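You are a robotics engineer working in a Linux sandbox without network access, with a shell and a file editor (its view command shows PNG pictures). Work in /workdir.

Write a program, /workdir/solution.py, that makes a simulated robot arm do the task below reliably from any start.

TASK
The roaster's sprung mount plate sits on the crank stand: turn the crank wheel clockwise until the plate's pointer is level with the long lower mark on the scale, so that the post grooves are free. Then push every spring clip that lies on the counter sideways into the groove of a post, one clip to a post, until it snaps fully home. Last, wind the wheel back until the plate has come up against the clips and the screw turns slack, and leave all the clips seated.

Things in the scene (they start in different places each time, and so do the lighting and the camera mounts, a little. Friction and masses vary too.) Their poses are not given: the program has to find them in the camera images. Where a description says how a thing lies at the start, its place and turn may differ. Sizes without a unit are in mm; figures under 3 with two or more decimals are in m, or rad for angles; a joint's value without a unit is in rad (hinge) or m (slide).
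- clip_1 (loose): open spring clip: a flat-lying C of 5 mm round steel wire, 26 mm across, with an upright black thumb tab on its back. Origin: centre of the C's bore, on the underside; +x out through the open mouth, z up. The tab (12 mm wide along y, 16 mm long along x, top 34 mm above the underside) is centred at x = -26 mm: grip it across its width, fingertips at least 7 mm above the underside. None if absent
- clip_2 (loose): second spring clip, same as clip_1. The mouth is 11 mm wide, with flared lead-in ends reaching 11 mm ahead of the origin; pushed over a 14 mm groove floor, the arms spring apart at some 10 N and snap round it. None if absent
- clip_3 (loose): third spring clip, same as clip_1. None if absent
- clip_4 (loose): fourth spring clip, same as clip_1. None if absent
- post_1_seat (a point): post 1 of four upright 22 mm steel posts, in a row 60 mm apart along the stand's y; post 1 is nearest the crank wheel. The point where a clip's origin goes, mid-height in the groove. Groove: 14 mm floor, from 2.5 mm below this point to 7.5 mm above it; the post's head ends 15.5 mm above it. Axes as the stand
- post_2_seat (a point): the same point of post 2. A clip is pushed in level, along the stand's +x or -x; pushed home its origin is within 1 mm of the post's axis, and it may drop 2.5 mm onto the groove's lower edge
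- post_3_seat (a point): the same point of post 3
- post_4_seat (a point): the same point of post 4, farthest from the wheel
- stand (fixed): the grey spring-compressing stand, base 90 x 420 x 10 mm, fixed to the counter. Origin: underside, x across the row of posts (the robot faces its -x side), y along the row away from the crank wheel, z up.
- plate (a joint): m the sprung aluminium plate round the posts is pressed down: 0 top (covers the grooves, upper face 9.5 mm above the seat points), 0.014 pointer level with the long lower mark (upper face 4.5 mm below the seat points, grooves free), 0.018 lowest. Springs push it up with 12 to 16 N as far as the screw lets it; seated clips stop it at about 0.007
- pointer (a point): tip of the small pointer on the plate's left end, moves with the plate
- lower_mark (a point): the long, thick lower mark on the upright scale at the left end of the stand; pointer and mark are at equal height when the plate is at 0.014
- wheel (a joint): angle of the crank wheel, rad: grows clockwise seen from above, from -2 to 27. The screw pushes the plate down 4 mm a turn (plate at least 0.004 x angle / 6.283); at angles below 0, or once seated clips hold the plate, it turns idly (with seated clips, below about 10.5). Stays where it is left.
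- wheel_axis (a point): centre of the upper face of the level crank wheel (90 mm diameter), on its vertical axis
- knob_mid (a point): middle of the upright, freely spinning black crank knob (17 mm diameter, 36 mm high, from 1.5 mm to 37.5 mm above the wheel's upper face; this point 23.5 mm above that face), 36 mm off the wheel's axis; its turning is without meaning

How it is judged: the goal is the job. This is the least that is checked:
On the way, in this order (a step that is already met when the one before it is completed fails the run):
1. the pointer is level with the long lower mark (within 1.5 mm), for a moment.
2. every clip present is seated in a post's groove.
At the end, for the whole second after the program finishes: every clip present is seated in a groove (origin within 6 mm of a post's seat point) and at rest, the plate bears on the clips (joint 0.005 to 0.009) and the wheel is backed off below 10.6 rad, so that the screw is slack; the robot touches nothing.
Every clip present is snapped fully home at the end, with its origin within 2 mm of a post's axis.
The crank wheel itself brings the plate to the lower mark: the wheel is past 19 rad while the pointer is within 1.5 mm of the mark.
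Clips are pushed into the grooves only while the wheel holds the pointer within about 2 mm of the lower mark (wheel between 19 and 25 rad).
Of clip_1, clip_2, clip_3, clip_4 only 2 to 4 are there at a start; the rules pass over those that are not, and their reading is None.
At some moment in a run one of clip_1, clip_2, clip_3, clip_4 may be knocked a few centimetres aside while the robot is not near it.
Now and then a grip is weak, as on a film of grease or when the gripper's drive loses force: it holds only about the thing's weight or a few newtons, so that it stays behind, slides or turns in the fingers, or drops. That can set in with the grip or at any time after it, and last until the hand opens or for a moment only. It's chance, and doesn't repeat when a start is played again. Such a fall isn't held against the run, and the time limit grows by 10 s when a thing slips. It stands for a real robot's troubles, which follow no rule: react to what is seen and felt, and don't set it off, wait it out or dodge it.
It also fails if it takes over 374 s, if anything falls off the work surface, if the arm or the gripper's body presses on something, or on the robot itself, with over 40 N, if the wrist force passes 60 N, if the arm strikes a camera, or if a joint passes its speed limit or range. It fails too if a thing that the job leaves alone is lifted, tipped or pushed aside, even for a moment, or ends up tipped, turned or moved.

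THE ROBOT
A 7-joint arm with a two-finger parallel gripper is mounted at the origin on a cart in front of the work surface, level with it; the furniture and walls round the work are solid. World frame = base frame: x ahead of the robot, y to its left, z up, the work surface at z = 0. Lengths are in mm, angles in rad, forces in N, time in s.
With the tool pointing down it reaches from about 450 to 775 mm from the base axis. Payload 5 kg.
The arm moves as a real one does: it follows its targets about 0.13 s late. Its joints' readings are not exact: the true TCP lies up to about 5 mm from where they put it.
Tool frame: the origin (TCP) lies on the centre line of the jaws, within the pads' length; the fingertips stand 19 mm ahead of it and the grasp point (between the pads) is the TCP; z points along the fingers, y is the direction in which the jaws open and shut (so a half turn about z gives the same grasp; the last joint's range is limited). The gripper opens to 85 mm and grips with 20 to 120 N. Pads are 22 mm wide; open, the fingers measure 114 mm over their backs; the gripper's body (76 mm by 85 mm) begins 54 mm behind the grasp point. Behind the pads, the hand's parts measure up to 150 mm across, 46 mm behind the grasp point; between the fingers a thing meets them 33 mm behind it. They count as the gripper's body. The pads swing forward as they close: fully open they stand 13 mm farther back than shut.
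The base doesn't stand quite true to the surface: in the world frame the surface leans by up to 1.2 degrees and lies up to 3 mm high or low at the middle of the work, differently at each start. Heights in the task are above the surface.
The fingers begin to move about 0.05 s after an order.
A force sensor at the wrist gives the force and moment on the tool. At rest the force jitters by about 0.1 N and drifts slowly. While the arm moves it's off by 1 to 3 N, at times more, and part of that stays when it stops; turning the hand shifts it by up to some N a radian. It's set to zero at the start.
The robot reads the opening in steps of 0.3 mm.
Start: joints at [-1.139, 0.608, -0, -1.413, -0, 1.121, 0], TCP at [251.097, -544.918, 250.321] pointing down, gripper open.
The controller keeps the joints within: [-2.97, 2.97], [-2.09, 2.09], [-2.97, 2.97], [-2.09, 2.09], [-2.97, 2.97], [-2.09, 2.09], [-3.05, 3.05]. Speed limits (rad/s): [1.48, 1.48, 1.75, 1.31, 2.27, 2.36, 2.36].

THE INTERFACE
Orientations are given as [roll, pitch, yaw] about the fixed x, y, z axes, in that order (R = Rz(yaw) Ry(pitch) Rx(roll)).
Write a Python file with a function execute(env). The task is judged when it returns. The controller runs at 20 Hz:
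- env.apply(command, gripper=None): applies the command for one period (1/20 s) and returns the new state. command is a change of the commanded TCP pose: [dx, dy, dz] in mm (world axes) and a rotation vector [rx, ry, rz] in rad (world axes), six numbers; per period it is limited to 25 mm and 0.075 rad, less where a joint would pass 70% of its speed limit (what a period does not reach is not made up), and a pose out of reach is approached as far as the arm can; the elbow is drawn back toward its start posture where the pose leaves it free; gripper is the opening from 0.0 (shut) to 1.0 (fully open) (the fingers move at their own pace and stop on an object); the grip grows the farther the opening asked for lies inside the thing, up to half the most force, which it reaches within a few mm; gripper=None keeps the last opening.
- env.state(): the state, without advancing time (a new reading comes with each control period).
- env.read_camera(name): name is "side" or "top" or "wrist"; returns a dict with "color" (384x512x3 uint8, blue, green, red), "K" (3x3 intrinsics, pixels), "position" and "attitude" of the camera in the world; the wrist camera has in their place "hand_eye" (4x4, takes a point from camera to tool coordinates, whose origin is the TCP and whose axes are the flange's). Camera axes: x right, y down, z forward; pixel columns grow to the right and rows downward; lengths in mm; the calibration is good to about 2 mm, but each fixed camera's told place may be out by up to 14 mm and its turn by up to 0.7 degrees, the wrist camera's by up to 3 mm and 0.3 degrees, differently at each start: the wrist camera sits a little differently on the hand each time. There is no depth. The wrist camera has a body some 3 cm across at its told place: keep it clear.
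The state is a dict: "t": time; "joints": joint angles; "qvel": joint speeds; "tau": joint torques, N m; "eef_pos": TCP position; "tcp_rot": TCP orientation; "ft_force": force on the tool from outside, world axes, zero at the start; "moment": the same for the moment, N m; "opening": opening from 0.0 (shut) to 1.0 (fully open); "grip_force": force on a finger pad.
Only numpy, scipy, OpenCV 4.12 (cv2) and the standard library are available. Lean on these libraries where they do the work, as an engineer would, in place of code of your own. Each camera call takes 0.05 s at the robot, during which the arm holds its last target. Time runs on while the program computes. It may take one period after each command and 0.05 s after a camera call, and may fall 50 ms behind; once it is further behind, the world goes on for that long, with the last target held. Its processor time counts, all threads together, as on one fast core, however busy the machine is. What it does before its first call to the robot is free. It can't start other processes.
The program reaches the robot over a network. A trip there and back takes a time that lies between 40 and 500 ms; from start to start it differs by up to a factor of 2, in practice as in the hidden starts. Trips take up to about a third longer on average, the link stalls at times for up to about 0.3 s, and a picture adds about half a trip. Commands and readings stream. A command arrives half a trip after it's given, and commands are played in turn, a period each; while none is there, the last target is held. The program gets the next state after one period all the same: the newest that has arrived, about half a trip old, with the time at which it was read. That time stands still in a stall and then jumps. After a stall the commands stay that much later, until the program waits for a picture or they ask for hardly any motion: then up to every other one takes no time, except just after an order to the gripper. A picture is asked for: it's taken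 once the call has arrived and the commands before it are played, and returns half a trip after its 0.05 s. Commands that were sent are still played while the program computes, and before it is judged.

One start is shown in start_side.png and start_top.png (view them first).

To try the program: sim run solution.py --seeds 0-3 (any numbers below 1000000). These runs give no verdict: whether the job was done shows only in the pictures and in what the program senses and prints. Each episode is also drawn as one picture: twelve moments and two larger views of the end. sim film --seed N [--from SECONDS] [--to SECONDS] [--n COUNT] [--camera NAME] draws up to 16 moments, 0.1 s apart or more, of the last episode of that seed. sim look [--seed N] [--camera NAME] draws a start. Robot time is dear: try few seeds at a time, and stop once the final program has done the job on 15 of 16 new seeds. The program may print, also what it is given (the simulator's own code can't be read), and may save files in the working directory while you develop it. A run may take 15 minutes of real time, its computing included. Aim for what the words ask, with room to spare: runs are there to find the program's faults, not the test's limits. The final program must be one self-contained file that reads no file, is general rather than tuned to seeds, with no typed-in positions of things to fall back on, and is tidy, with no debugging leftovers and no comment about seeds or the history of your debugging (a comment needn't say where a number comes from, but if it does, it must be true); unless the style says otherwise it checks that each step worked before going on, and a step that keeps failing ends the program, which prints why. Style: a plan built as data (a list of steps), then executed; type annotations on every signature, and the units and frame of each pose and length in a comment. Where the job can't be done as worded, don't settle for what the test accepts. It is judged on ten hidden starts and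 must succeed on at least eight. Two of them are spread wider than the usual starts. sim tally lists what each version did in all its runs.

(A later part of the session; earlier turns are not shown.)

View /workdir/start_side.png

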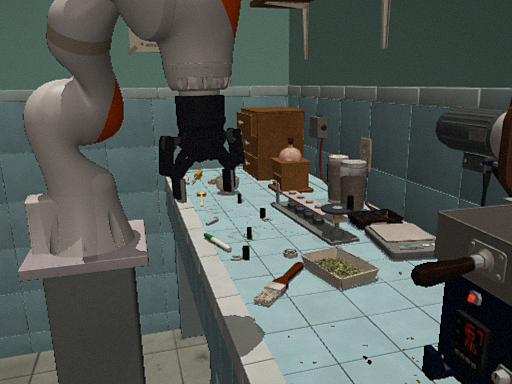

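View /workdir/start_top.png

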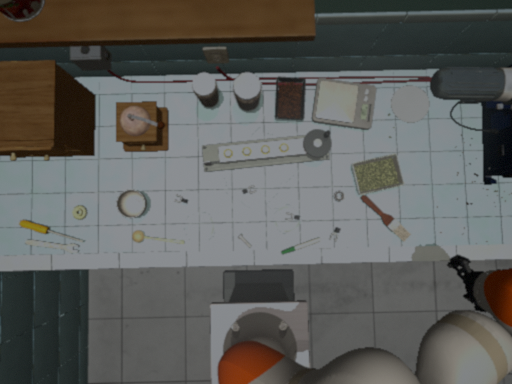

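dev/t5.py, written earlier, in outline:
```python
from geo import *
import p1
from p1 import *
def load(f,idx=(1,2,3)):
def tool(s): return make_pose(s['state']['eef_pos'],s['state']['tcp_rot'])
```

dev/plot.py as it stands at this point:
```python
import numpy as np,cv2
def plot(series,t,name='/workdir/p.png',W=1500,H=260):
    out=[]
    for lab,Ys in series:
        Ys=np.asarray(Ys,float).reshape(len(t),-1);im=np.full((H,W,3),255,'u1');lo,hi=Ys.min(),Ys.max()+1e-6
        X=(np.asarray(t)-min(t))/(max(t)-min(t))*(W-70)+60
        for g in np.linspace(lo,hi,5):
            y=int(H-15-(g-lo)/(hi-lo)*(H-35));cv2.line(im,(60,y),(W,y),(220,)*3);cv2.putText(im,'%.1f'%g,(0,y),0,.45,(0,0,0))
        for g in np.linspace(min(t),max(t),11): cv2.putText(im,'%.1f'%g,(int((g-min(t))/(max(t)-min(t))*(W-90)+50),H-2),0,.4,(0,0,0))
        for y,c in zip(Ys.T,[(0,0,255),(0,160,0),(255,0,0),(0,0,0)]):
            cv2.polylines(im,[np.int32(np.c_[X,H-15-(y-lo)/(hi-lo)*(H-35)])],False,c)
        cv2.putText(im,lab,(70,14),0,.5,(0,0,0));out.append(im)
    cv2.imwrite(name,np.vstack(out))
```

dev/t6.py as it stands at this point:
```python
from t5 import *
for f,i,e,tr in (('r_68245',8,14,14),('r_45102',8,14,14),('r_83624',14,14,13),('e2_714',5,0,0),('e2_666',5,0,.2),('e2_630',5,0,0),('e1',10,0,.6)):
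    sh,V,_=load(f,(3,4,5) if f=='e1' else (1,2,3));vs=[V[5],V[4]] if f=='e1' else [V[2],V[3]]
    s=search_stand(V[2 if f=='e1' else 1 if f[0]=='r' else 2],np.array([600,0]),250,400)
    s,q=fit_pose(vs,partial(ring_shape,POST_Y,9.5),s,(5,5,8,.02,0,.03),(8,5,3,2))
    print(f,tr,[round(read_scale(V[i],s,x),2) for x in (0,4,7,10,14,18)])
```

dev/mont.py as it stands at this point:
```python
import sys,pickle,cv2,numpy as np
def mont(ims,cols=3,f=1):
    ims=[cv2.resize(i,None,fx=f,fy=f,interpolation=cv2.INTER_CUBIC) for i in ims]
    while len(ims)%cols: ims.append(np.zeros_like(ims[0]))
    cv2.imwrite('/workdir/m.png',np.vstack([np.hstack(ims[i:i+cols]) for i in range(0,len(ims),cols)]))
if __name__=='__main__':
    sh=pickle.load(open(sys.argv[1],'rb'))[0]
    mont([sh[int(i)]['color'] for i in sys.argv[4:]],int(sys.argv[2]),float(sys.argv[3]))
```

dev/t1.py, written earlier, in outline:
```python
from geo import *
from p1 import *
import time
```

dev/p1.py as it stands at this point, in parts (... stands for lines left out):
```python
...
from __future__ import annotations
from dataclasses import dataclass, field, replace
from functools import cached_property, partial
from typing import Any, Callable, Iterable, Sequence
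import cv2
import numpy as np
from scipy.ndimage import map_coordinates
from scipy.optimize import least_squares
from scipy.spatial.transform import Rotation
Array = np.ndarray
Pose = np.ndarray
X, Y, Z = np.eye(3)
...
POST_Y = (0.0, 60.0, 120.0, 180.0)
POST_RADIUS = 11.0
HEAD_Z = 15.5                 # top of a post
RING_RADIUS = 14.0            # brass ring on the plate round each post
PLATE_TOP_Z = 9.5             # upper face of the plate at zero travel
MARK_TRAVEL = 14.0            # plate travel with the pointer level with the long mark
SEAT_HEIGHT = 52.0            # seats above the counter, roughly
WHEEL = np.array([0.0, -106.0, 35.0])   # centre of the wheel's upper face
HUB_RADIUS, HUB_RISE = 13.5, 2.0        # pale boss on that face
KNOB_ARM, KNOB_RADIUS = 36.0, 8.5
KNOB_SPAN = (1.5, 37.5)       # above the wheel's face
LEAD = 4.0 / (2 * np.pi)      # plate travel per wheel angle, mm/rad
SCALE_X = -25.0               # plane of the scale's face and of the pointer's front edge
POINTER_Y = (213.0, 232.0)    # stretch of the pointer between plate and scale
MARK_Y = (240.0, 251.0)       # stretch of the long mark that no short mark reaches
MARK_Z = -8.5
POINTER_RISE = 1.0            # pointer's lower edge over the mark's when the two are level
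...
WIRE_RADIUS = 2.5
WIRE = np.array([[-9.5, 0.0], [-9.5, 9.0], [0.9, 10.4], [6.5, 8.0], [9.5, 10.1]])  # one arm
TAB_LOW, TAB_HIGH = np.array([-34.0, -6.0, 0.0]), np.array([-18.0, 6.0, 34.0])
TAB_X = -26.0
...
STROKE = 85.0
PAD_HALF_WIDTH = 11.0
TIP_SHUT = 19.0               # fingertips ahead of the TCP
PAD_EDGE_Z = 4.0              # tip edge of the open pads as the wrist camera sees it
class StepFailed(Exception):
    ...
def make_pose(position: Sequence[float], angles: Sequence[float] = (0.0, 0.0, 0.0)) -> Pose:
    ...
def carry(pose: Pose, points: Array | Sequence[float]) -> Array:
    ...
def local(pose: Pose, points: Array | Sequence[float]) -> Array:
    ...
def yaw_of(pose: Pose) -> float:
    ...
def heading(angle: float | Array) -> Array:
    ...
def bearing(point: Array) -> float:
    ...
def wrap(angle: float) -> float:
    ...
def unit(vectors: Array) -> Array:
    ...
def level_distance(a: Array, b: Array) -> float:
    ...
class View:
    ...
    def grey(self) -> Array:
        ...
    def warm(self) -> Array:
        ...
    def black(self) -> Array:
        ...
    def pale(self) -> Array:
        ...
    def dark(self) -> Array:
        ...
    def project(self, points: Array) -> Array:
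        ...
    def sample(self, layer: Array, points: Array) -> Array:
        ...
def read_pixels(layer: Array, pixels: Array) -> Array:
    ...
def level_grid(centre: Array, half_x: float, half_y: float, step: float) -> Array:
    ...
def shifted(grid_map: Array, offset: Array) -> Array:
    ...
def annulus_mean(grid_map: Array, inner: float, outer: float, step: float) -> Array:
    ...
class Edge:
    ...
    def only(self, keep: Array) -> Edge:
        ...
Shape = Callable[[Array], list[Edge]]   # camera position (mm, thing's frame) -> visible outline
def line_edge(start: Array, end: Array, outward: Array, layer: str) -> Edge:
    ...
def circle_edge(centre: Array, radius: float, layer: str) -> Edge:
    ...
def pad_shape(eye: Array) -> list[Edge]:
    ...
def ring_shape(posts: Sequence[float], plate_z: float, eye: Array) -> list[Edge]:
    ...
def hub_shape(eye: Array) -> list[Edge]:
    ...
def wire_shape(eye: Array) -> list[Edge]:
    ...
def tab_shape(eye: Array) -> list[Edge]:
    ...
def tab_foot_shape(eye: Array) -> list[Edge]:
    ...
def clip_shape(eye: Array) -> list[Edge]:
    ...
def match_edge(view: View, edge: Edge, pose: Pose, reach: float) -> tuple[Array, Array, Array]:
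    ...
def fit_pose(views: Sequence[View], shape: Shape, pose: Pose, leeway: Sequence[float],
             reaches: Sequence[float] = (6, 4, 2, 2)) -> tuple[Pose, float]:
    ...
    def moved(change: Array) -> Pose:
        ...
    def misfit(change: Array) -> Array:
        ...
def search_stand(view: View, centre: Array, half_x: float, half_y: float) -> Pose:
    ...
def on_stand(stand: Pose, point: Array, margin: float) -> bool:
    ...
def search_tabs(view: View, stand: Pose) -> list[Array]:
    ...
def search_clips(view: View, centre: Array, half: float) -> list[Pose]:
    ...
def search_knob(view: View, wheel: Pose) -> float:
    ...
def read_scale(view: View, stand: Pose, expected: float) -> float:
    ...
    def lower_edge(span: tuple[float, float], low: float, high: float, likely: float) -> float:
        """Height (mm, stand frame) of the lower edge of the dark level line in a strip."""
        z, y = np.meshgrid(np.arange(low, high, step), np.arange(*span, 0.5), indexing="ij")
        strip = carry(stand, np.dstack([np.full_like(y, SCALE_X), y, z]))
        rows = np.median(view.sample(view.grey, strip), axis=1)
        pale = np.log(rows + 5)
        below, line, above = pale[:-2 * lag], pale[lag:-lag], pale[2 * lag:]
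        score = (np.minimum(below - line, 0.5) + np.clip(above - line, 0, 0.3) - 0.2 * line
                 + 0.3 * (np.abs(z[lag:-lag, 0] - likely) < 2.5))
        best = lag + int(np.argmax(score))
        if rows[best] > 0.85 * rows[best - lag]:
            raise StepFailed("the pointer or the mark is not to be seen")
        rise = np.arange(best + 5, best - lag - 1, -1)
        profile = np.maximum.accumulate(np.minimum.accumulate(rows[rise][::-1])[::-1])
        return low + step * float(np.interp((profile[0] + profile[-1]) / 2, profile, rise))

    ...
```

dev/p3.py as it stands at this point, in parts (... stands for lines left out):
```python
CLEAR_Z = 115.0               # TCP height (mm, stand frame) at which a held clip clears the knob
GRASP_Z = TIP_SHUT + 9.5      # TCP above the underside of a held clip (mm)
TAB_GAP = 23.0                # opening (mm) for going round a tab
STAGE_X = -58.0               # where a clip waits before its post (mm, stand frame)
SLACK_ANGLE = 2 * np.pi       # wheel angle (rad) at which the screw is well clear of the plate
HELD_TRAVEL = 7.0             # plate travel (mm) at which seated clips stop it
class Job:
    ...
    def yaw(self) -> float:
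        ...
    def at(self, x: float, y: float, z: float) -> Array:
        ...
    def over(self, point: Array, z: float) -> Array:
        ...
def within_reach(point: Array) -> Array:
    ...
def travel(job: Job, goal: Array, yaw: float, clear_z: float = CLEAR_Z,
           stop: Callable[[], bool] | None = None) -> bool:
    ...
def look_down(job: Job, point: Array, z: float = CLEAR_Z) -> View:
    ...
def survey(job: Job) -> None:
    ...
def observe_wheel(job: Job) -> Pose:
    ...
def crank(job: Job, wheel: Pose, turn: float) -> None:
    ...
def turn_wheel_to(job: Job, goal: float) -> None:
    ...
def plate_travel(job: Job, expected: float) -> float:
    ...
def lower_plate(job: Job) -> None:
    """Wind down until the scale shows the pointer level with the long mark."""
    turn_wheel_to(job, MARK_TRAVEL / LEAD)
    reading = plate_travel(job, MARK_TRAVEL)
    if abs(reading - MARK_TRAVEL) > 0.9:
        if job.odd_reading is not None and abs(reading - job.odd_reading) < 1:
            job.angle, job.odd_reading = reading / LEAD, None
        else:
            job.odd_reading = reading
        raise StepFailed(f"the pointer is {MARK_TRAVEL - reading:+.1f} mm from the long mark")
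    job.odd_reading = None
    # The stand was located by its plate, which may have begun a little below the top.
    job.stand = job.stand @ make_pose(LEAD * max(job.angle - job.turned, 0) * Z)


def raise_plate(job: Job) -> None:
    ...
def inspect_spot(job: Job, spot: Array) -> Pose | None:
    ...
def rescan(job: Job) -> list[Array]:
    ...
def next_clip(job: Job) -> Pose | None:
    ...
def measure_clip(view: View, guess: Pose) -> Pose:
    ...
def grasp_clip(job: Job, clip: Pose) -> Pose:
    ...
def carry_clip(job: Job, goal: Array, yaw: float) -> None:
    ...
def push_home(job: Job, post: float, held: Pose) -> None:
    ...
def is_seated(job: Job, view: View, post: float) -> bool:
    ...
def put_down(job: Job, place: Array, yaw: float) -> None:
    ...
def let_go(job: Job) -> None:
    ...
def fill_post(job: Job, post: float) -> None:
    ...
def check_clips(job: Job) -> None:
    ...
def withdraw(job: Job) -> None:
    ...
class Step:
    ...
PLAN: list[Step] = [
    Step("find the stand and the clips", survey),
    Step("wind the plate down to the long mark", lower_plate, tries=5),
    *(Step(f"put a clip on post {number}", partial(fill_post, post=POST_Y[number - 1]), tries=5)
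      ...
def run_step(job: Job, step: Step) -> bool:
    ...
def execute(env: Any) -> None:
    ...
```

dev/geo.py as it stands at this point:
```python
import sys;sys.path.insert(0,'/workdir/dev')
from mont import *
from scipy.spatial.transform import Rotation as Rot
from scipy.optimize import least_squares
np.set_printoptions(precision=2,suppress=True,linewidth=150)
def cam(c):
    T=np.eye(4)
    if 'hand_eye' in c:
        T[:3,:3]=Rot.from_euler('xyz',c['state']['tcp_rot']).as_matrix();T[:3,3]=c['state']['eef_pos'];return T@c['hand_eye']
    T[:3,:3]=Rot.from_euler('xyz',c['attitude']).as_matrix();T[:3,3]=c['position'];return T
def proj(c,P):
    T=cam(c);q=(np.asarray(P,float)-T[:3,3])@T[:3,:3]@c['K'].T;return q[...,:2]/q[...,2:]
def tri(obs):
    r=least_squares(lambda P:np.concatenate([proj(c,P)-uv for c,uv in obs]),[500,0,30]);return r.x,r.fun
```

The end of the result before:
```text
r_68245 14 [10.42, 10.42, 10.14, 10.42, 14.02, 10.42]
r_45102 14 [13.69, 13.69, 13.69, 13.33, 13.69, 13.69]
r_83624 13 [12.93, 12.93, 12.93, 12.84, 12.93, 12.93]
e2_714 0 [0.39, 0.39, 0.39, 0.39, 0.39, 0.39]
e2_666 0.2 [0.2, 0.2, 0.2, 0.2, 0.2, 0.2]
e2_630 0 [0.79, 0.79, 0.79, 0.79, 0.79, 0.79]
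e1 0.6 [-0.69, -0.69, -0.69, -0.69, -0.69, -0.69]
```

```bash
cd /workdir; cat > dev/t7.py <<'E'
from t5 import *
from plot import *
S=[]
for f,i,e,tr in (('r_68245',8,14,14),('r_45102',8,14,14),('r_83624',14,14,13),('e2_714',5,0,0),('e2_666',5,0,.2),('e2_630',5,0,0),('e1',10,0,.6)):
    sh,V,_=load(f,(3,4,5) if f=='e1' else (1,2,3));vs=[V[5],V[4]] if f=='e1' else [V[2],V[3]]
    s=search_stand(V[2 if f=='e1' else 1 if f[0]=='r' else 2],np.array([600,0]),250,400)
    s,q=fit_pose(vs,partial(ring_shape,POST_Y,9.5),s,(5,5,8,.02,0,.03),(8,5,3,2))
    zz=np.arange(-25,20,.1);R=[]
    for span in (POINTER_Y,MARK_Y):
        z,y=np.meshgrid(zz,np.arange(*span,.5),indexing='ij');R.append(np.median(V[i].sample(V[i].image.mean(2),carry(s,np.dstack([y*0-25,y,z]))),1))
    S.append((f+str(tr),np.array(R).T))
plot(S,zz,H=190)
E
python3 dev/t7.py
```

View /workdir/p.png

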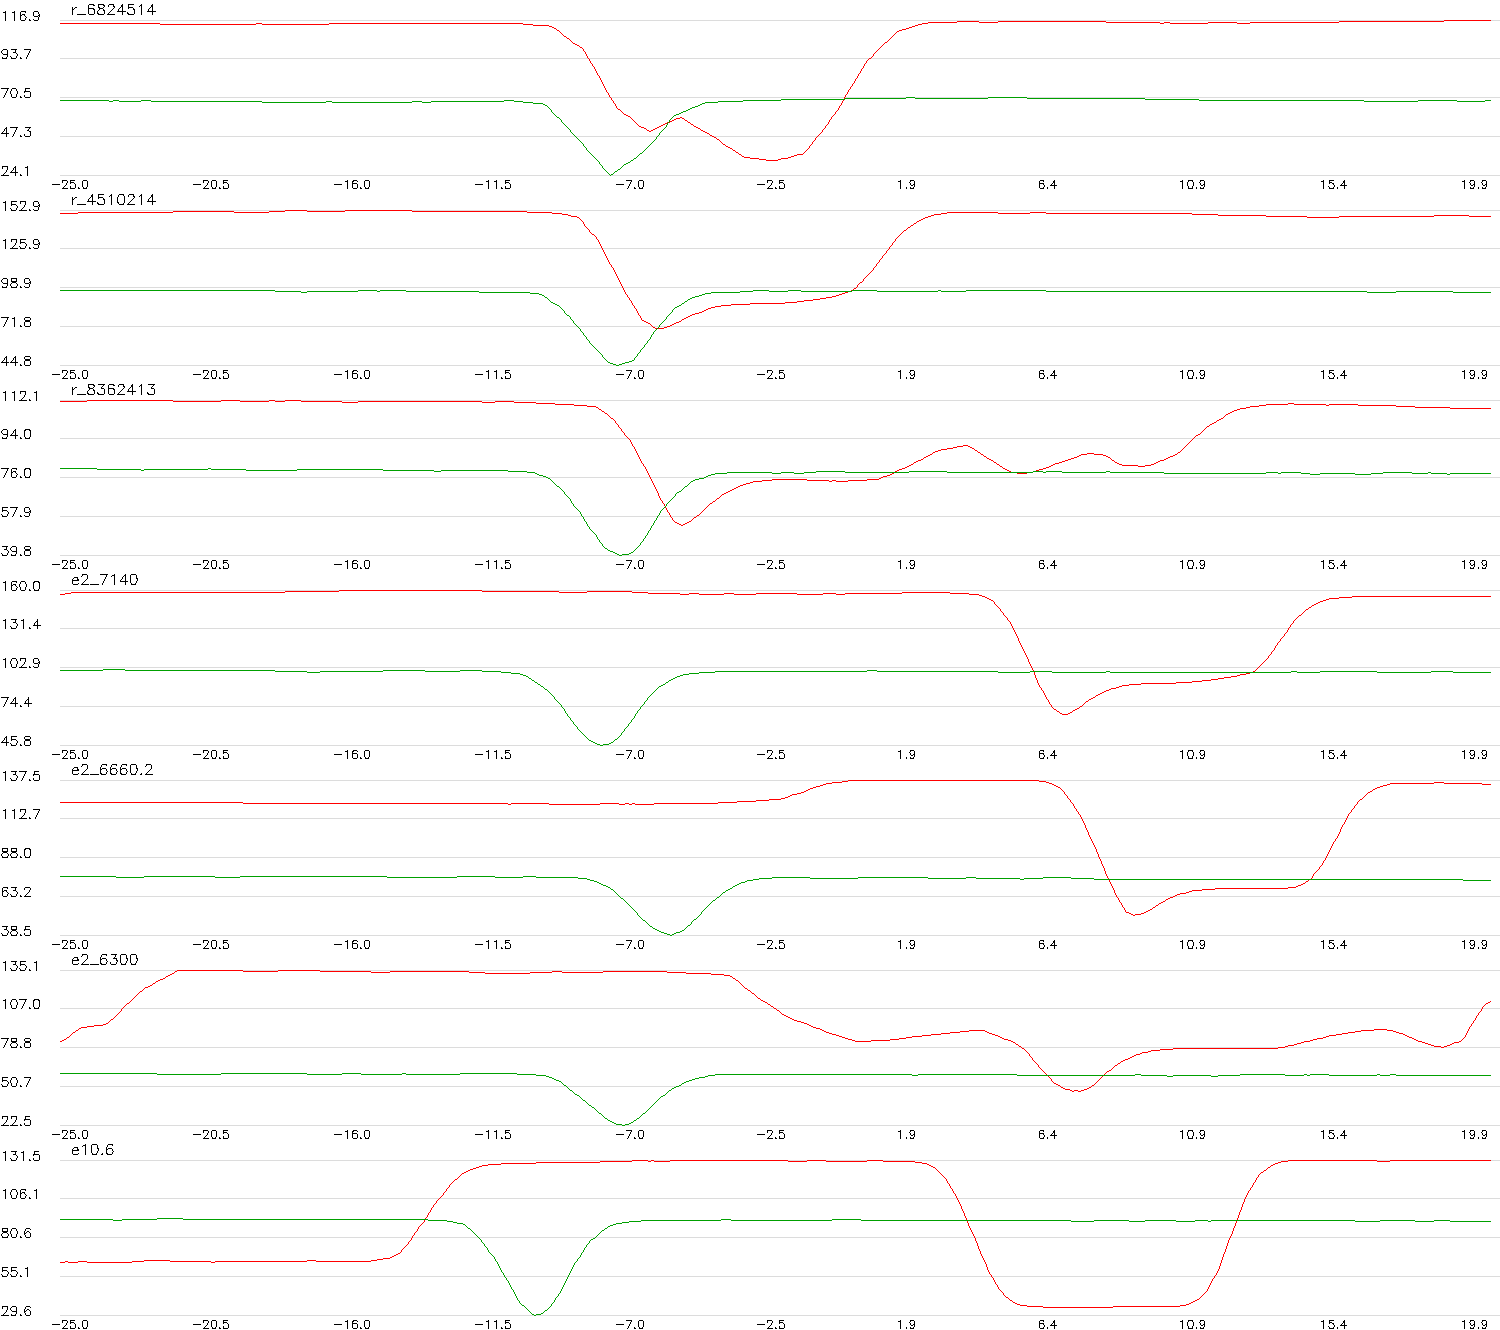

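```bash
cd /workdir; sed -i 's/np.minimum(below - line, 0.5)/np.minimum(below - line, 0.8)/; s/+ 0.3 \* (np.abs(z\[lag/+ 0.4 * (np.abs(z[lag/' dev/p1.py; sed -i 's/abs(reading - MARK_TRAVEL) > 0.9/abs(reading - MARK_TRAVEL) > 1.2/' dev/p3.py; python3 dev/t6.py
cat > dev/go.sh <<'E'
cd /workdir; cat dev/p1.py dev/p2.py dev/p3.py dev/rec.py > dev/run.py; sim run dev/run.py --seeds $1
E
bash dev/go.sh 0-2
```

```text
r_68245 14 [10.42, 10.42, 10.14, 10.42, 14.02, 10.42]
r_45102 14 [13.73, 13.73, 13.73, 13.33, 13.73, 13.73]
r_83624 13 [12.93, 12.93, 12.93, 12.84, 12.93, 12.93]
e2_714 0 [0.4, 0.4, 0.4, 0.4, 0.4, 0.4]
e2_666 0.2 [0.28, 0.28, 0.28, 0.28, 0.28, 0.28]
e2_630 0 [0.84, 0.84, 0.84, 0.84, 0.84, 0.84]
e1 0.6 [-0.52, -0.52, -0.52, -0.52, -0.52, -0.52]
seed 0: ran (170.9 s, 2.78 s of it while the program computed)
  peaks (forces smoothed over 0.04 s; joint_speed as a share of its limit): {'wrist_N': 34.28, 'joint_speed': 0.44}
  printed:
    [8.6 #3] pads [-0.95  2.25  0.24] 1.0
    [8.7 #3] stand [485.69 -96.7   53.42] -0.55 0.95
    [8.7 #3] spots [[ 418.19  279.3    20.  ]
     [ 424.19   81.3    20.  ]
     [ 566.19 -190.7    20.  ]]
    [10.2 #4] wheel [   0.06 -106.18   35.  ] 1.0 0.93 1.48
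    [26.9 #6] crank 21.06 15.37 30.05 [0.08 0.27 0.71 0.47 0.13 0.41]
    [28.8 #7] wheel [  -0.02 -106.04   35.  ] 1.0 21.95 -0.04
    [34.6 #8] scale 13.74
    [39.4 #9]   cand [426.34  58.     4.07] 0.83
    [39.4 #9]   cand [445.24  64.27   4.07] 0.19
    [39.4 #9]   cand [367.52  40.29   4.07] 0.16
    [39.4 #9]   cand [412.28  57.5    4.07] 0.35
    [42.1 #10]   clip [-1.44  0.65 -0.41] 0.96
    [44.4 #11]   grip 10.94 60.19 [-3.84 -2.37 20.58] [ 0.04 -0.07  0.23] [422.18  85.13  32.16]
    [44.4 #11]   clip [ 0.31 -0.18  0.65] 0.96
    [47.0 #12]   clip [-0.13  0.05 -0.39] 0.96
    [47.0 #12]   post [-0.63  0.33  0.  ] 1.0 [26.24  0.2  28.08]
    [55.8 #13]   push [ 1.11 -0.08 -0.31] [-15.82   1.08   2.72] -1.96 1.0 10.64
    [57.3 #14]   seated 180.0 4.13 [-30.12   0.52  -8.29] 0.89
    put a clip on post 4, try 1 of 5: the clip did not stay on the post
    [60.7 #15]   cand [609.02 149.28   5.13] 0.3
    [60.7 #15]   cand [595.07 152.84   5.13] 0.45
    [60.7 #15]   cand [563.56  95.58   5.13] 0.45
    [63.5 #16]   cand [432.01 263.87   6.94] 0.79
    [63.5 #16]   cand [469.14 386.64   6.94] 0.18
    [63.5 #16]   cand [369.19 386.76   6.94] 0.14
    [63.5 #16]   cand [494.79 389.47   6.94] 0.25
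    [63.6 #16]   cand [357.65 259.79   6.94] 0.12
    [65.9 #17]   clip [-0.54 -0.22 -0.52] 0.96
    [68.2 #18]   grip 10.64 59.98 [-3.09 -3.2  15.26] [ 0.06 -0.06  0.24] [412.38 281.74  34.92]
    [68.2 #18]   clip [ 0.21 -0.21  0.64] 0.96
    [71.0 #19]   clip [-0.07  0.03 -0.18] 0.96
    [71.0 #19]   post [-0.79  0.42 -0.  ] 0.46 [26.12  0.21 28.1 ]
    [72.9 #20]   push [-23.71  -0.32  -0.64] [-31.6    0.96   3.64] -3.49 1.0 10.64
    put a clip on post 4, try 2 of 5: the clip did not snap home
    [91.7 #22]   cand [432.11 263.97   6.93] 0.87
    [91.7 #22]   cand [468.12 387.61   6.93] 0.26
    [91.7 #22]   cand [379.85 398.56   6.93] 0.12
    [91.7 #22]   cand [362.29 371.77   6.93] 0.13
    [91.7 #22]   cand [374.83 367.77   6.93] 0.21
    [93.9 #23]   clip [-0.72 -0.27 -0.9 ] 0.96
    [96.2 #24]   grip 10.94 59.79 [-2.91 -1.39  9.59] [0.05 0.01 0.15] [411.94 281.49  34.52]
    [96.2 #24]   clip [ 0.18 -0.19  1.06] 0.96
    [98.9 #25]   clip [-0.03  0.04 -0.17] 0.95
    [98.9 #25]   post [-0.56  0.39  0.  ] 0.43 [26.15  0.24 27.59]
    [100.7 #26]   push [-23.91  -0.32  -0.65] [-33.81   0.1    5.09] -3.31 1.0 10.64
    put a clip on post 4, try 3 of 5: the clip did not snap home
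    [119.3 #28]   cand [432.08 264.09   6.92] 0.86
    [119.3 #28]   cand [468.45 386.8    6.92] 0.15
    [119.4 #28]   cand [379.66 398.45   6.92] 0.14
    [119.4 #28]   cand [362.11 371.63   6.92] 0.13
    [119.4 #28]   cand [353.99 258.12   6.92] 0.09
    [121.6 #29]   clip [-0.59 -0.37 -0.46] 0.96
    [123.9 #30]   grip 10.64 59.73 [-2.2  -0.79  8.37] [0.04 0.   0.14] [411.64 281.09  34.96]
    [123.9 #30]   clip [ 0.13 -0.17  0.62] 0.96
    [126.6 #31]   clip [-0.08  0.   -0.2 ] 0.96
    [126.6 #31]   post [-0.64  0.41  0.  ] 0.43 [26.1   0.19 28.02]
    [128.5 #32]   push [-23.88  -0.31  -0.62] [-33.5    1.18   6.64] -3.38 1.0 10.64
    put a clip on post 4, try 4 of 5: the clip did not snap home
    [146.7 #34]   cand [431.92 264.17   6.91] 0.85
    [146.7 #34]   cand [469.34 386.32   6.91] 0.15
    [146.7 #34]   cand [379.83 398.1    6.91] 0.14
    [146.7 #34]   cand [362.18 371.71   6.91] 0.12
    [146.8 #34]   cand [494.5  387.86   6.91] 0.18
    [149.0 #35]   clip [-0.63 -0.43 -0.73] 0.96
    [151.3 #36]   grip 11.82 12.05 [ 0.03  0.18 -0.32] [0.04 0.01 0.06] [411.01 280.66  34.68]
    [151.3 #36]   clip [ 0.23 -0.17  0.72] 0.94
    [154.1 #37]   clip [-1.3   0.08 -2.16] 0.96
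    put a clip on post 4, try 5 of 5: the clip has shifted in the jaws
    Stopped: could not put a clip on post 4.
    /workdir/data/r_74369.pkl
seed 1: ran (189.22 s, 2.55 s of it while the program computed)
  peaks (forces smoothed over 0.04 s; joint_speed as a share of its limit): {'wrist_N': 33.8, 'joint_speed': 0.65}
  printed:
    [9.1 #3] pads [-0.54 -0.7   0.44] 0.97
    [9.1 #3] stand [666.57 -80.    50.88] -0.02 0.9
    [9.2 #3] spots [[ 451.07   54.     20.  ]
     [ 497.07 -142.     20.  ]
     [ 521.07  274.     20.  ]
     [ 527.07  122.     20.  ]]
    [10.9 #4] wheel [   0.1  -105.88   35.  ] 1.0 -0.56 -0.54
    [28.8 #6] crank 22.55 15.37 17.87 [ 0.29 -0.13  0.03  0.57 -0.32  0.05]
    [30.7 #7] wheel [   0.03 -105.95   35.  ] 1.0 21.97 -0.02
    [36.6 #8] scale 14.1
    [41.2 #9]   cand [457.4   26.1   -1.21] 0.83
    [41.2 #9]   cand [529.93  95.65  -1.21] 0.85
    [41.2 #9]   cand [474.66  36.37  -1.21] 0.16
    [44.6 #10]   clip [-2.44  1.02  0.78] 0.96
    [47.1 #11]   grip 10.94 60.0 [-0.99 -1.22  7.38] [ 0.1  -0.01  0.15] [525.46 123.75  28.07]
    [47.1 #11]   clip [ 0.26 -0.18  0.49] 0.96
    [50.3 #12]   clip [-0.11  0.09 -0.09] 0.96
    [50.3 #12]   post [-0.49  0.6   0.  ] 0.86 [26.22  0.29 28.16]
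    [60.2 #13]   push [ 0.7  -0.04 -0.51] [-18.04   0.17   2.67] -1.76 1.0 10.94
    [61.9 #14]   seated 180.0 3.92 [-29.91   0.73  -7.08] 0.99
    put a clip on post 4, try 1 of 5: the clip did not stay on the post
    [64.9 #15]   cand [631.37 197.04  -1.2 ] 0.27
    [64.9 #15]   cand [650.   197.62  -1.2 ] 0.24
    [67.2 #16]   cand [458.82  26.8   -1.18] 0.97
    [67.2 #16]   cand [338.12 140.22  -1.18] 0.27
    [67.2 #16]   cand [341.24  74.53  -1.18] 0.21
    [67.2 #16]   cand [382.11 163.15  -1.18] 0.13
    [70.3 #17]   clip [-2.83  1.17  1.06] 0.96
    [72.7 #18]   grip 10.94 60.09 [-1.48 -0.22 10.59] [ 0.07 -0.    0.15] [450.08  54.3   28.39]
    [72.7 #18]   clip [ 0.28 -0.23  1.18] 0.96
    [75.7 #19]   clip [-0.08  0.07 -0.36] 0.96
    [75.7 #19]   post [-0.6  0.8 -0. ] 0.45 [26.25  0.29 27.47]
    [77.8 #20]   push [-23.97  -0.07  -1.  ] [-33.34  -0.26   4.34] -3.34 1.0 10.94
    put a clip on post 4, try 2 of 5: the clip did not snap home
    [97.7 #22]   cand [458.82  26.8   -1.18] 0.96
    [97.7 #22]   cand [338.8  142.47  -1.18] 0.3
    [97.7 #22]   cand [343.22  74.69  -1.18] 0.17
    [97.8 #22]   cand [378.51 163.82  -1.18] 0.15
    [100.9 #23]   clip [-2.69  1.18  1.6 ] 0.96
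    [103.2 #24]   grip 10.94 60.29 [-1.92 -0.62 14.22] [ 0.06 -0.04  0.19] [449.81  54.06  28.93]
    [103.2 #24]   clip [ 0.16 -0.29  0.56] 0.96
    [106.3 #25]   clip [-0.06  0.11 -0.06] 0.96
    [106.3 #25]   post [-0.48  0.71 -0.  ] 0.41 [26.11  0.33 28.13]
    [108.2 #26]   push [-24.02  -0.1   -1.03] [-33.03  -0.46   3.99] -3.25 1.0 10.94
    put a clip on post 4, try 3 of 5: the clip did not snap home
    [128.1 #28]   cand [458.72  26.8   -1.18] 0.95
    [128.1 #28]   cand [338.66 142.03  -1.18] 0.3
    [128.1 #28]   cand [340.89  75.97  -1.18] 0.16
    [128.1 #28]   cand [378.36 163.75  -1.18] 0.17
    [131.2 #29]   clip [-2.79  1.22  1.44] 0.96
    [133.5 #30]   grip 10.94 59.95 [-0.96  0.11  8.13] [0.05 0.03 0.11] [449.39  54.07  28.77]
    [133.5 #30]   clip [ 0.22 -0.28  0.76] 0.96
    [136.6 #31]   clip [-0.04  0.1  -0.11] 0.95
    [136.6 #31]   post [-0.45  0.7   0.  ] 0.41 [26.23  0.33 27.84]
    [138.6 #32]   push [-24.02  -0.08  -1.04] [-32.81  -0.12   4.14] -3.22 1.0 10.94
    put a clip on post 4, try 4 of 5: the clip did not snap home
    [158.3 #34]   cand [458.65  26.7   -1.18] 0.98
    [158.3 #34]   cand [337.69 144.06  -1.18] 0.3
    [158.3 #34]   cand [342.83  74.63  -1.18] 0.15
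    [158.3 #34]   cand [383.2  162.22  -1.18] 0.1
    [161.7 #35]   clip [-2.8   1.28  1.23] 0.96
    [164.0 #36]   grip 10.94 60.11 [-1.59 -0.69  9.38] [ 0.06 -0.05  0.12] [449.1   53.91  28.56]
    [164.0 #36]   clip [ 0.19 -0.31  0.81] 0.96
    [167.1 #37]   clip [-0.01  0.11  0.17] 0.93
    [167.1 #37]   post [-0.58  0.7   0.  ] 0.45 [26.12  0.34 27.81]
    [169.0 #38]   push [-23.97  -0.08  -0.99] [-32.99  -0.08   5.25] -3.32 1.0 10.94
    put a clip on post 4, try 5 of 5: the clip did not snap home
    Stopped: could not put a clip on post 4.
    /workdir/data/r_83624.pkl
seed 2: ran (192.21 s, 2.74 s of it while the program computed)
  peaks (forces smoothed over 0.04 s; joint_speed as a share of its limit): {'wrist_N': 58.84, 'joint_speed': 0.58}
  printed:
    [9.2 #3] pads [-1.76  1.65  1.05] 0.97
    [9.3 #3] stand [591.87 -33.48  52.49] -0.11 0.87
    [9.3 #3] spots [[ 462.37  108.52   20.  ]
     [ 474.37 -219.48   20.  ]
     [ 478.37  -47.48   20.  ]
     [ 486.37  168.52   20.  ]]
    [11.0 #4] wheel [   0.47 -105.75   35.  ] 1.0 0.33 0.44
    [28.1 #6] crank 21.66 15.08 19.52 [ 0.31 -0.14  0.53  0.2   0.35  0.58]
    [29.8 #7] wheel [   0.37 -105.76   35.  ] 1.0 21.95 -0.04
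    [35.9 #8] scale 14.31
    [40.5 #9]   cand [482.89  94.72   2.45] 0.81
    [40.5 #9]   cand [473.65 192.22   2.45] 0.83
    [40.5 #9]   cand [398.69  57.32   2.45] 0.09
    [40.5 #9]   cand [461.56  99.76   2.45] 0.26
    [44.9 #10]   clip [-1.88 -2.25 -0.26] 0.96
    [47.3 #11]   grip 10.64 59.95 [-1.93 -0.02  7.58] [0.04 0.03 0.14] [490.48 169.87  30.69]
    [47.3 #11]   clip [ 0.26 -0.38  0.74] 0.96
    [51.4 #12]   clip [-0.18 -0.14  0.29] 0.93
    [51.4 #12]   post [-1.02  1.15 -0.  ] 0.96 [26.26  0.33 27.9 ]
    [61.1 #13]   push [ 2.39 -0.12 -0.01] [-2.15 -2.25  2.22] -3.62 0.62 10.64
    put a clip on post 4, try 1 of 5: the clip did not snap home
    [83.8 #15]   cand [481.78 182.33   2.47] 0.9
    [83.8 #15]   cand [482.74  94.75   2.47] 0.85
    [83.8 #15]   cand [461.93 100.26   2.47] 0.3
    [83.8 #15]   cand [396.81  57.76   2.47] 0.16
    [83.8 #15]   cand [500.78 173.99   2.47] 0.27
    [88.0 #16]   clip [-2.15 -2.35 -0.61] 0.96
    [90.4 #17]   grip 10.64 59.91 [-1.89  0.14  6.66] [0.04 0.04 0.12] [498.25 159.37  30.36]
    [90.4 #17]   clip [ 0.35 -0.39  0.95] 0.96
    [94.5 #18]   clip [-0.1  -0.03  0.23] 0.94
    [94.5 #18]   post [-0.98  1.15  0.  ] 1.0 [26.34  0.33 27.67]
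    [104.4 #19]   push [ 1.05 -0.07 -0.46] [-14.91  -0.28   1.11] -2.39 1.0 10.64
    [106.1 #20]   seated 180.0 4.38 [-30.36   1.19  -6.97] 0.92
    put a clip on post 4, try 2 of 5: the clip did not stay on the post
    [109.1 #21]   cand [482.69  92.59   2.38] 0.19
    [109.1 #21]   cand [598.05 244.88   2.38] 0.3
    [109.2 #21]   cand [582.7  240.21   2.38] 0.2
    [109.2 #21]   cand [567.83 134.34   2.38] 0.2
    [111.2 #22]   cand [483.53  94.27   1.87] 0.85
    [111.2 #22]   cand [468.38  93.96   1.87] 0.25
    [111.2 #22]   cand [392.52  66.32   1.87] 0.16
    [111.2 #22]   cand [474.59  76.94   1.87] 0.28
    [111.2 #22]   cand [371.58  36.87   1.87] 0.35
    [113.8 #23]   clip [-2.44  0.69 -1.61] 0.94
    [116.2 #24]   grip 10.94 59.94 [-1.68 -1.4  10.76] [ 0.09 -0.04  0.17] [462.59 113.54  28.77]
    [116.2 #24]   clip [ 0.39 -0.36  0.95] 0.96
    [118.7 #25]   clip [-0.01  0.16  0.46] 0.93
    [118.7 #25]   post [-0.61  1.14 -0.  ] 0.48 [26.3   0.39 27.71]
    [120.4 #26]   push [-21.02   0.    -0.02] [-0.06  0.15  0.2 ] -2.09 0.12 10.94
    put a clip on post 4, try 3 of 5: the clip did not snap home
    [139.6 #28]   cand [483.35  94.33   1.92] 0.76
    [139.6 #28]   cand [376.34  34.66   1.92] 0.12
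    [139.6 #28]   cand [474.32  76.02   1.92] 0.31
    [139.6 #28]   cand [393.81  66.15   1.92] 0.1
    [139.7 #28]   cand [347.78 217.11   1.92] 0.31
    [142.2 #29]   clip [-2.53  0.59 -2.05] 0.94
    [144.5 #30]   grip 10.94 59.93 [-1.86 -1.49  9.89] [ 0.08 -0.01  0.16] [462.25 113.56  28.37]
    [144.5 #30]   clip [ 0.37 -0.36  1.43] 0.94
    [147.2 #31]   clip [-1.22  0.07 -1.9 ] 0.87
    put a clip on post 4, try 4 of 5: the clip has shifted in the jaws
    [163.7 #33]   cand [482.83  94.38   1.92] 0.84
    [163.7 #33]   cand [376.19  34.51   1.92] 0.14
    [163.7 #33]   cand [393.88  64.47   1.92] 0.22
    [163.8 #33]   cand [468.17  94.5    1.92] 0.21
    [163.8 #33]   cand [473.65  76.95   1.92] 0.3
    [166.3 #34]   clip [-2.67  0.56 -1.73] 0.95
    [168.6 #35]   grip 10.94 60.14 [-2.46 -1.93 15.05] [0.07 0.   0.22] [461.7  113.76  28.69]
    [168.6 #35]   clip [ 0.31 -0.35  0.94] 0.95
    [171.1 #36]   clip [0.04 0.18 0.57] 0.94
    [171.1 #36]   post [-0.52  1.17 -0.  ] 0.45 [26.26  0.4  27.78]
    [172.8 #37]   push [-21.03   0.    -0.02] [ 0.44  0.2  -0.16] -2.02 0.12 10.94
    put a clip on post 4, try 5 of 5: the clip did not snap home
    Stopped: could not put a clip on post 4.
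    /workdir/data/r_68245.pkl
seed 0 drawn, picture: /workdir/pics/film_11_0.png
seed 1 drawn, picture: /workdir/pics/film_11_1.png
seed 2 drawn, picture: /workdir/pics/film_11_2.png
3 run
```

```bash
cd /workdir; cat > dev/show.py <<'E'
import sys;sys.path.insert(0,'/workdir/dev')
from mont import *
ims=[];crop=sys.argv[1]=='c'
for a in sys.argv[2:]:
    f,idx=a.split(':');sh=pickle.load(open(f'/workdir/data/r_{f}.pkl','rb'))[0]
    for i in idx.split(','):
        im=sh[int(i)]['color']
        if crop: im=cv2.resize(np.clip(im[140:332,170:426]*1.6,0,255).astype('u1'),(512,384),interpolation=cv2.INTER_CUBIC)
        im=im.copy();cv2.putText(im,f+':'+i,(5,15),0,.5,(0,0,255));ims.append(im)
mont(ims,4 if len(ims)>9 else 3,.95 if len(ims)>9 else 1.2)
E
python3 dev/show.py c 74369:13,14,20,37 83624:13,14 68245:12,13,14,19,20,26,30,31,32
```

View /workdir/m.png

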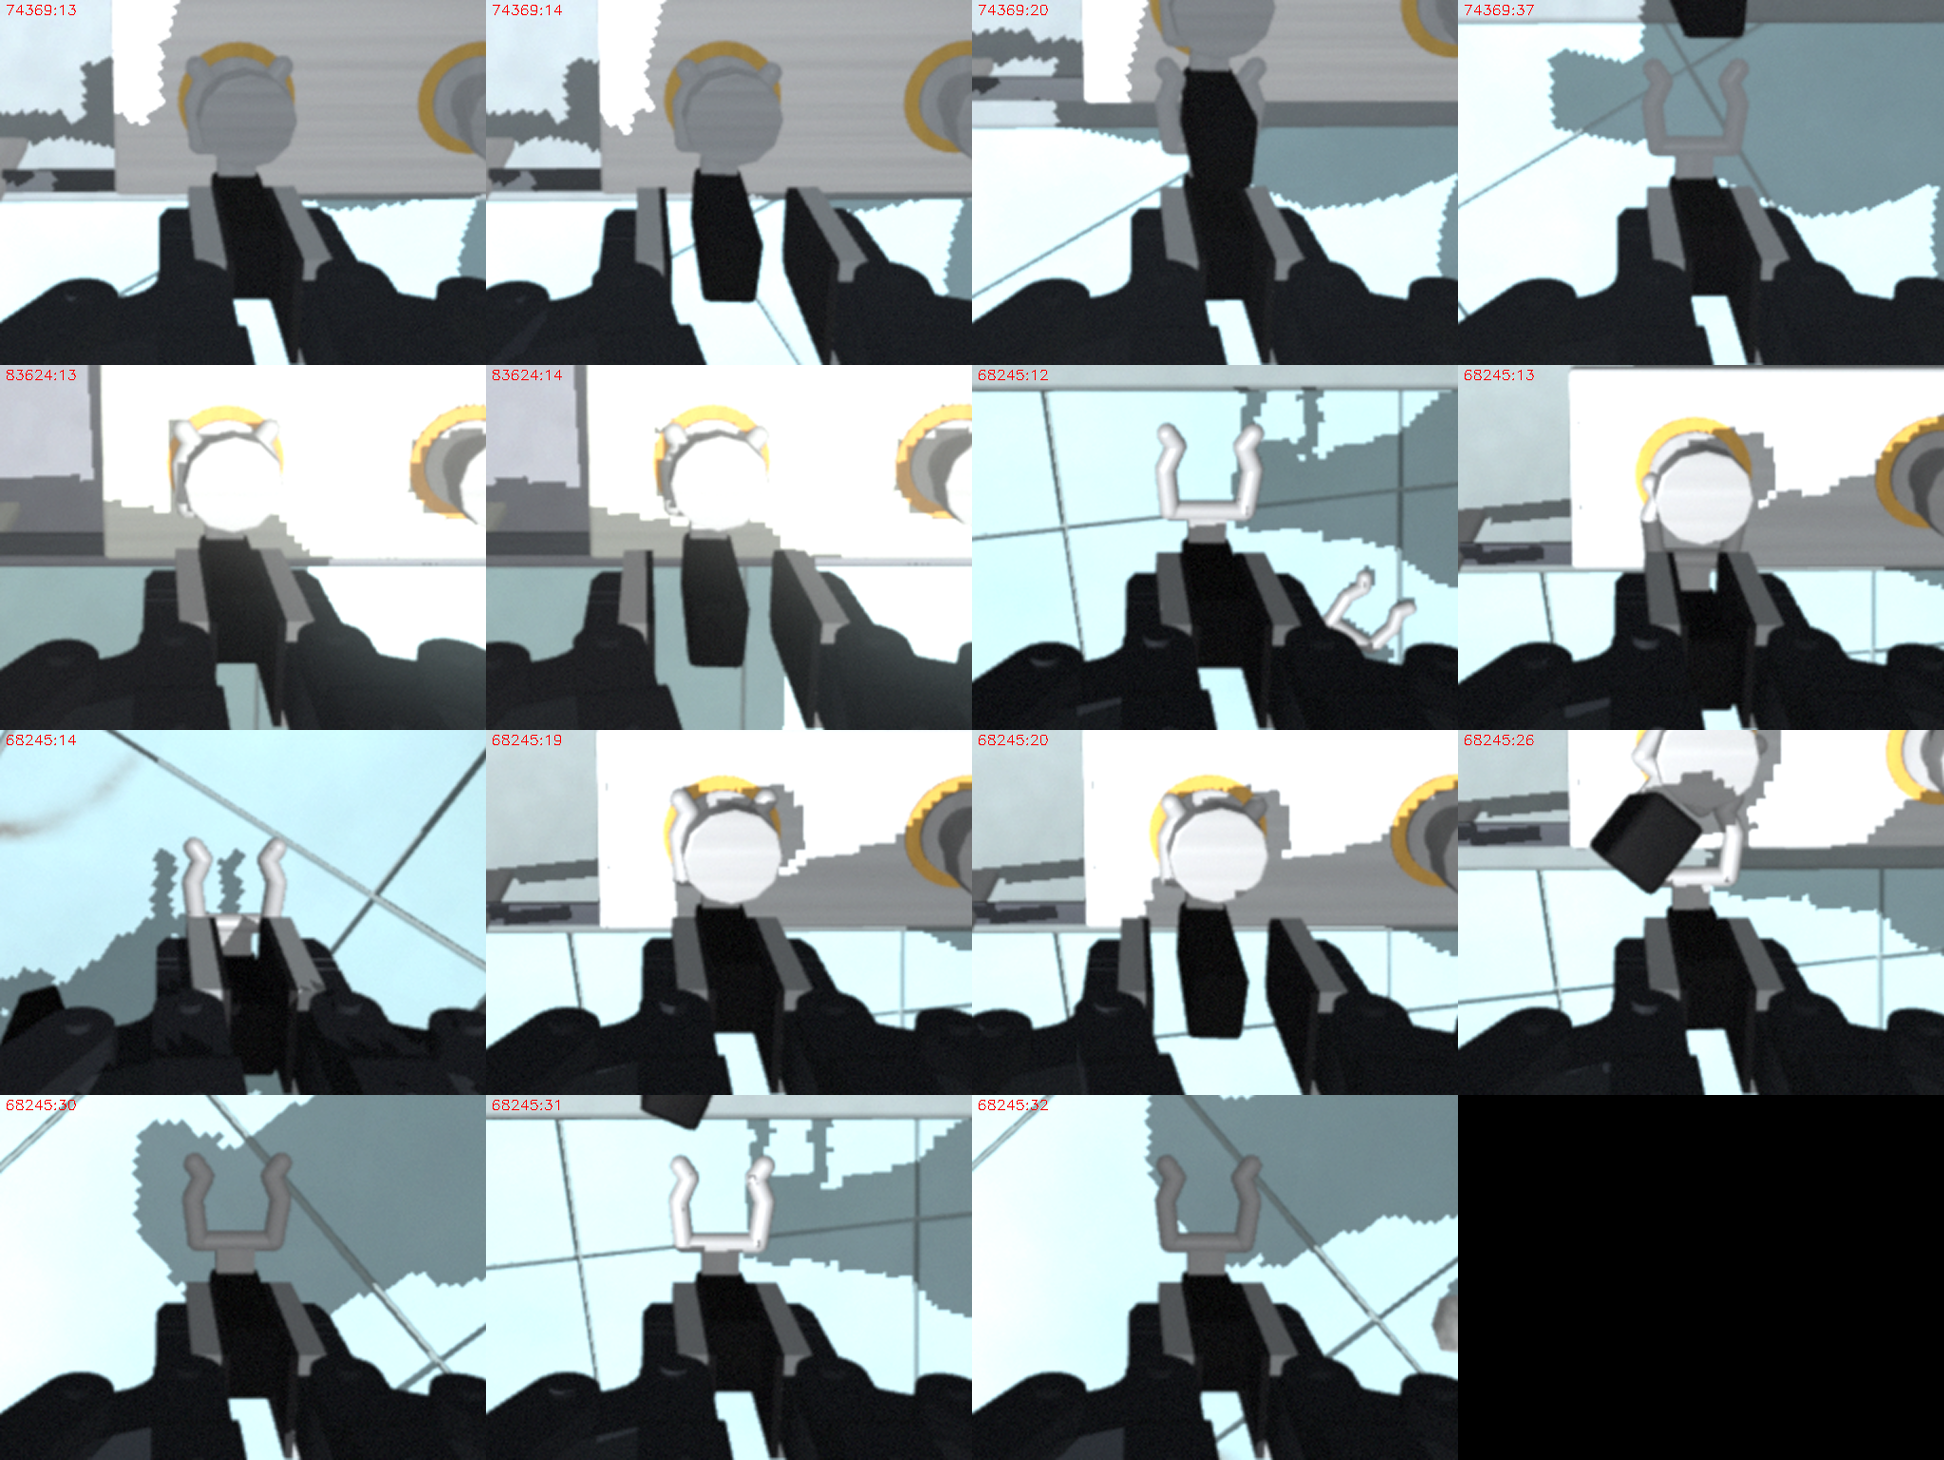

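```bash
cd /workdir; cat > dev/t8.py <<'E'
from t5 import *
items=[]
for f,idx in (('r_74369',(9,16,10,17)),('r_83624',(9,10,16,17)),('r_68245',(9,10,15,23)),('e1',(11,12,3)),('e2_666',(4,7)),('e2_630',(6,7))):
    sh,V,_=load(f,(3,4,5) if f=='e1' else (1,2,3))
    for i in idx:
        for c in search_clips(V[i],sh[i]['state']['eef_pos']*[1,1,0],120):
            p,q=fit_pose([V[i]],wire_shape,c,(3,3,6,0,0,.1),(6,4,3,2))
            if q>.85 and fit_pose([V[i]],clip_shape,p,(3,3,0,0,0,.1),(3,2))[1]>.6: items.append((V[i],p))
print(len(items))
for it in range(3):
    obs=[]
    for v,p in items:
        for e in tab_shape(local(p,v.pose[:3,3])):
            f,n,s=match_edge(v,e,p,4-it);obs.append((v,p,(e.points-p1.TAB_LOW)/(p1.TAB_HIGH-p1.TAB_LOW),f,n,s==1))
    def res(x):
        return np.concatenate([((v.project(carry(p,x[:3]+u*(x[3:]-x[:3])))-f)*n).sum(1)[s] for v,p,u,f,n,s in obs])
    r=least_squares(res,np.r_[p1.TAB_LOW,p1.TAB_HIGH],loss='cauchy',f_scale=.7);print(r.x,np.median(abs(r.fun)));p1.TAB_LOW,p1.TAB_HIGH=r.x[:3],r.x[3:]
from t1 import draw
ims=[]
for v,p in items[:24]:
    im=cv2.resize(np.clip(v.image*1.5,0,255).astype('u1'),None,fx=3,fy=3,interpolation=cv2.INTER_CUBIC);draw(im,v,clip_shape,p,3);c=(v.project(carry(p,[-12,0,10]))*3).astype(int)
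    ims.append(cv2.getRectSubPix(im,(300,300),tuple(map(float,c))))
mont(ims,6,1)
E
python3 dev/t8.py
```

View /workdir/m.png

```text
26
[-32.8   -5.66   0.76 -17.5    5.78  33.52] 0.3566576782872911
[-32.8   -5.66   0.77 -17.48   5.8   33.55] 0.34410584095695507
[-32.8   -5.66   0.8  -17.48   5.8   33.55] 0.3475067423492101
```

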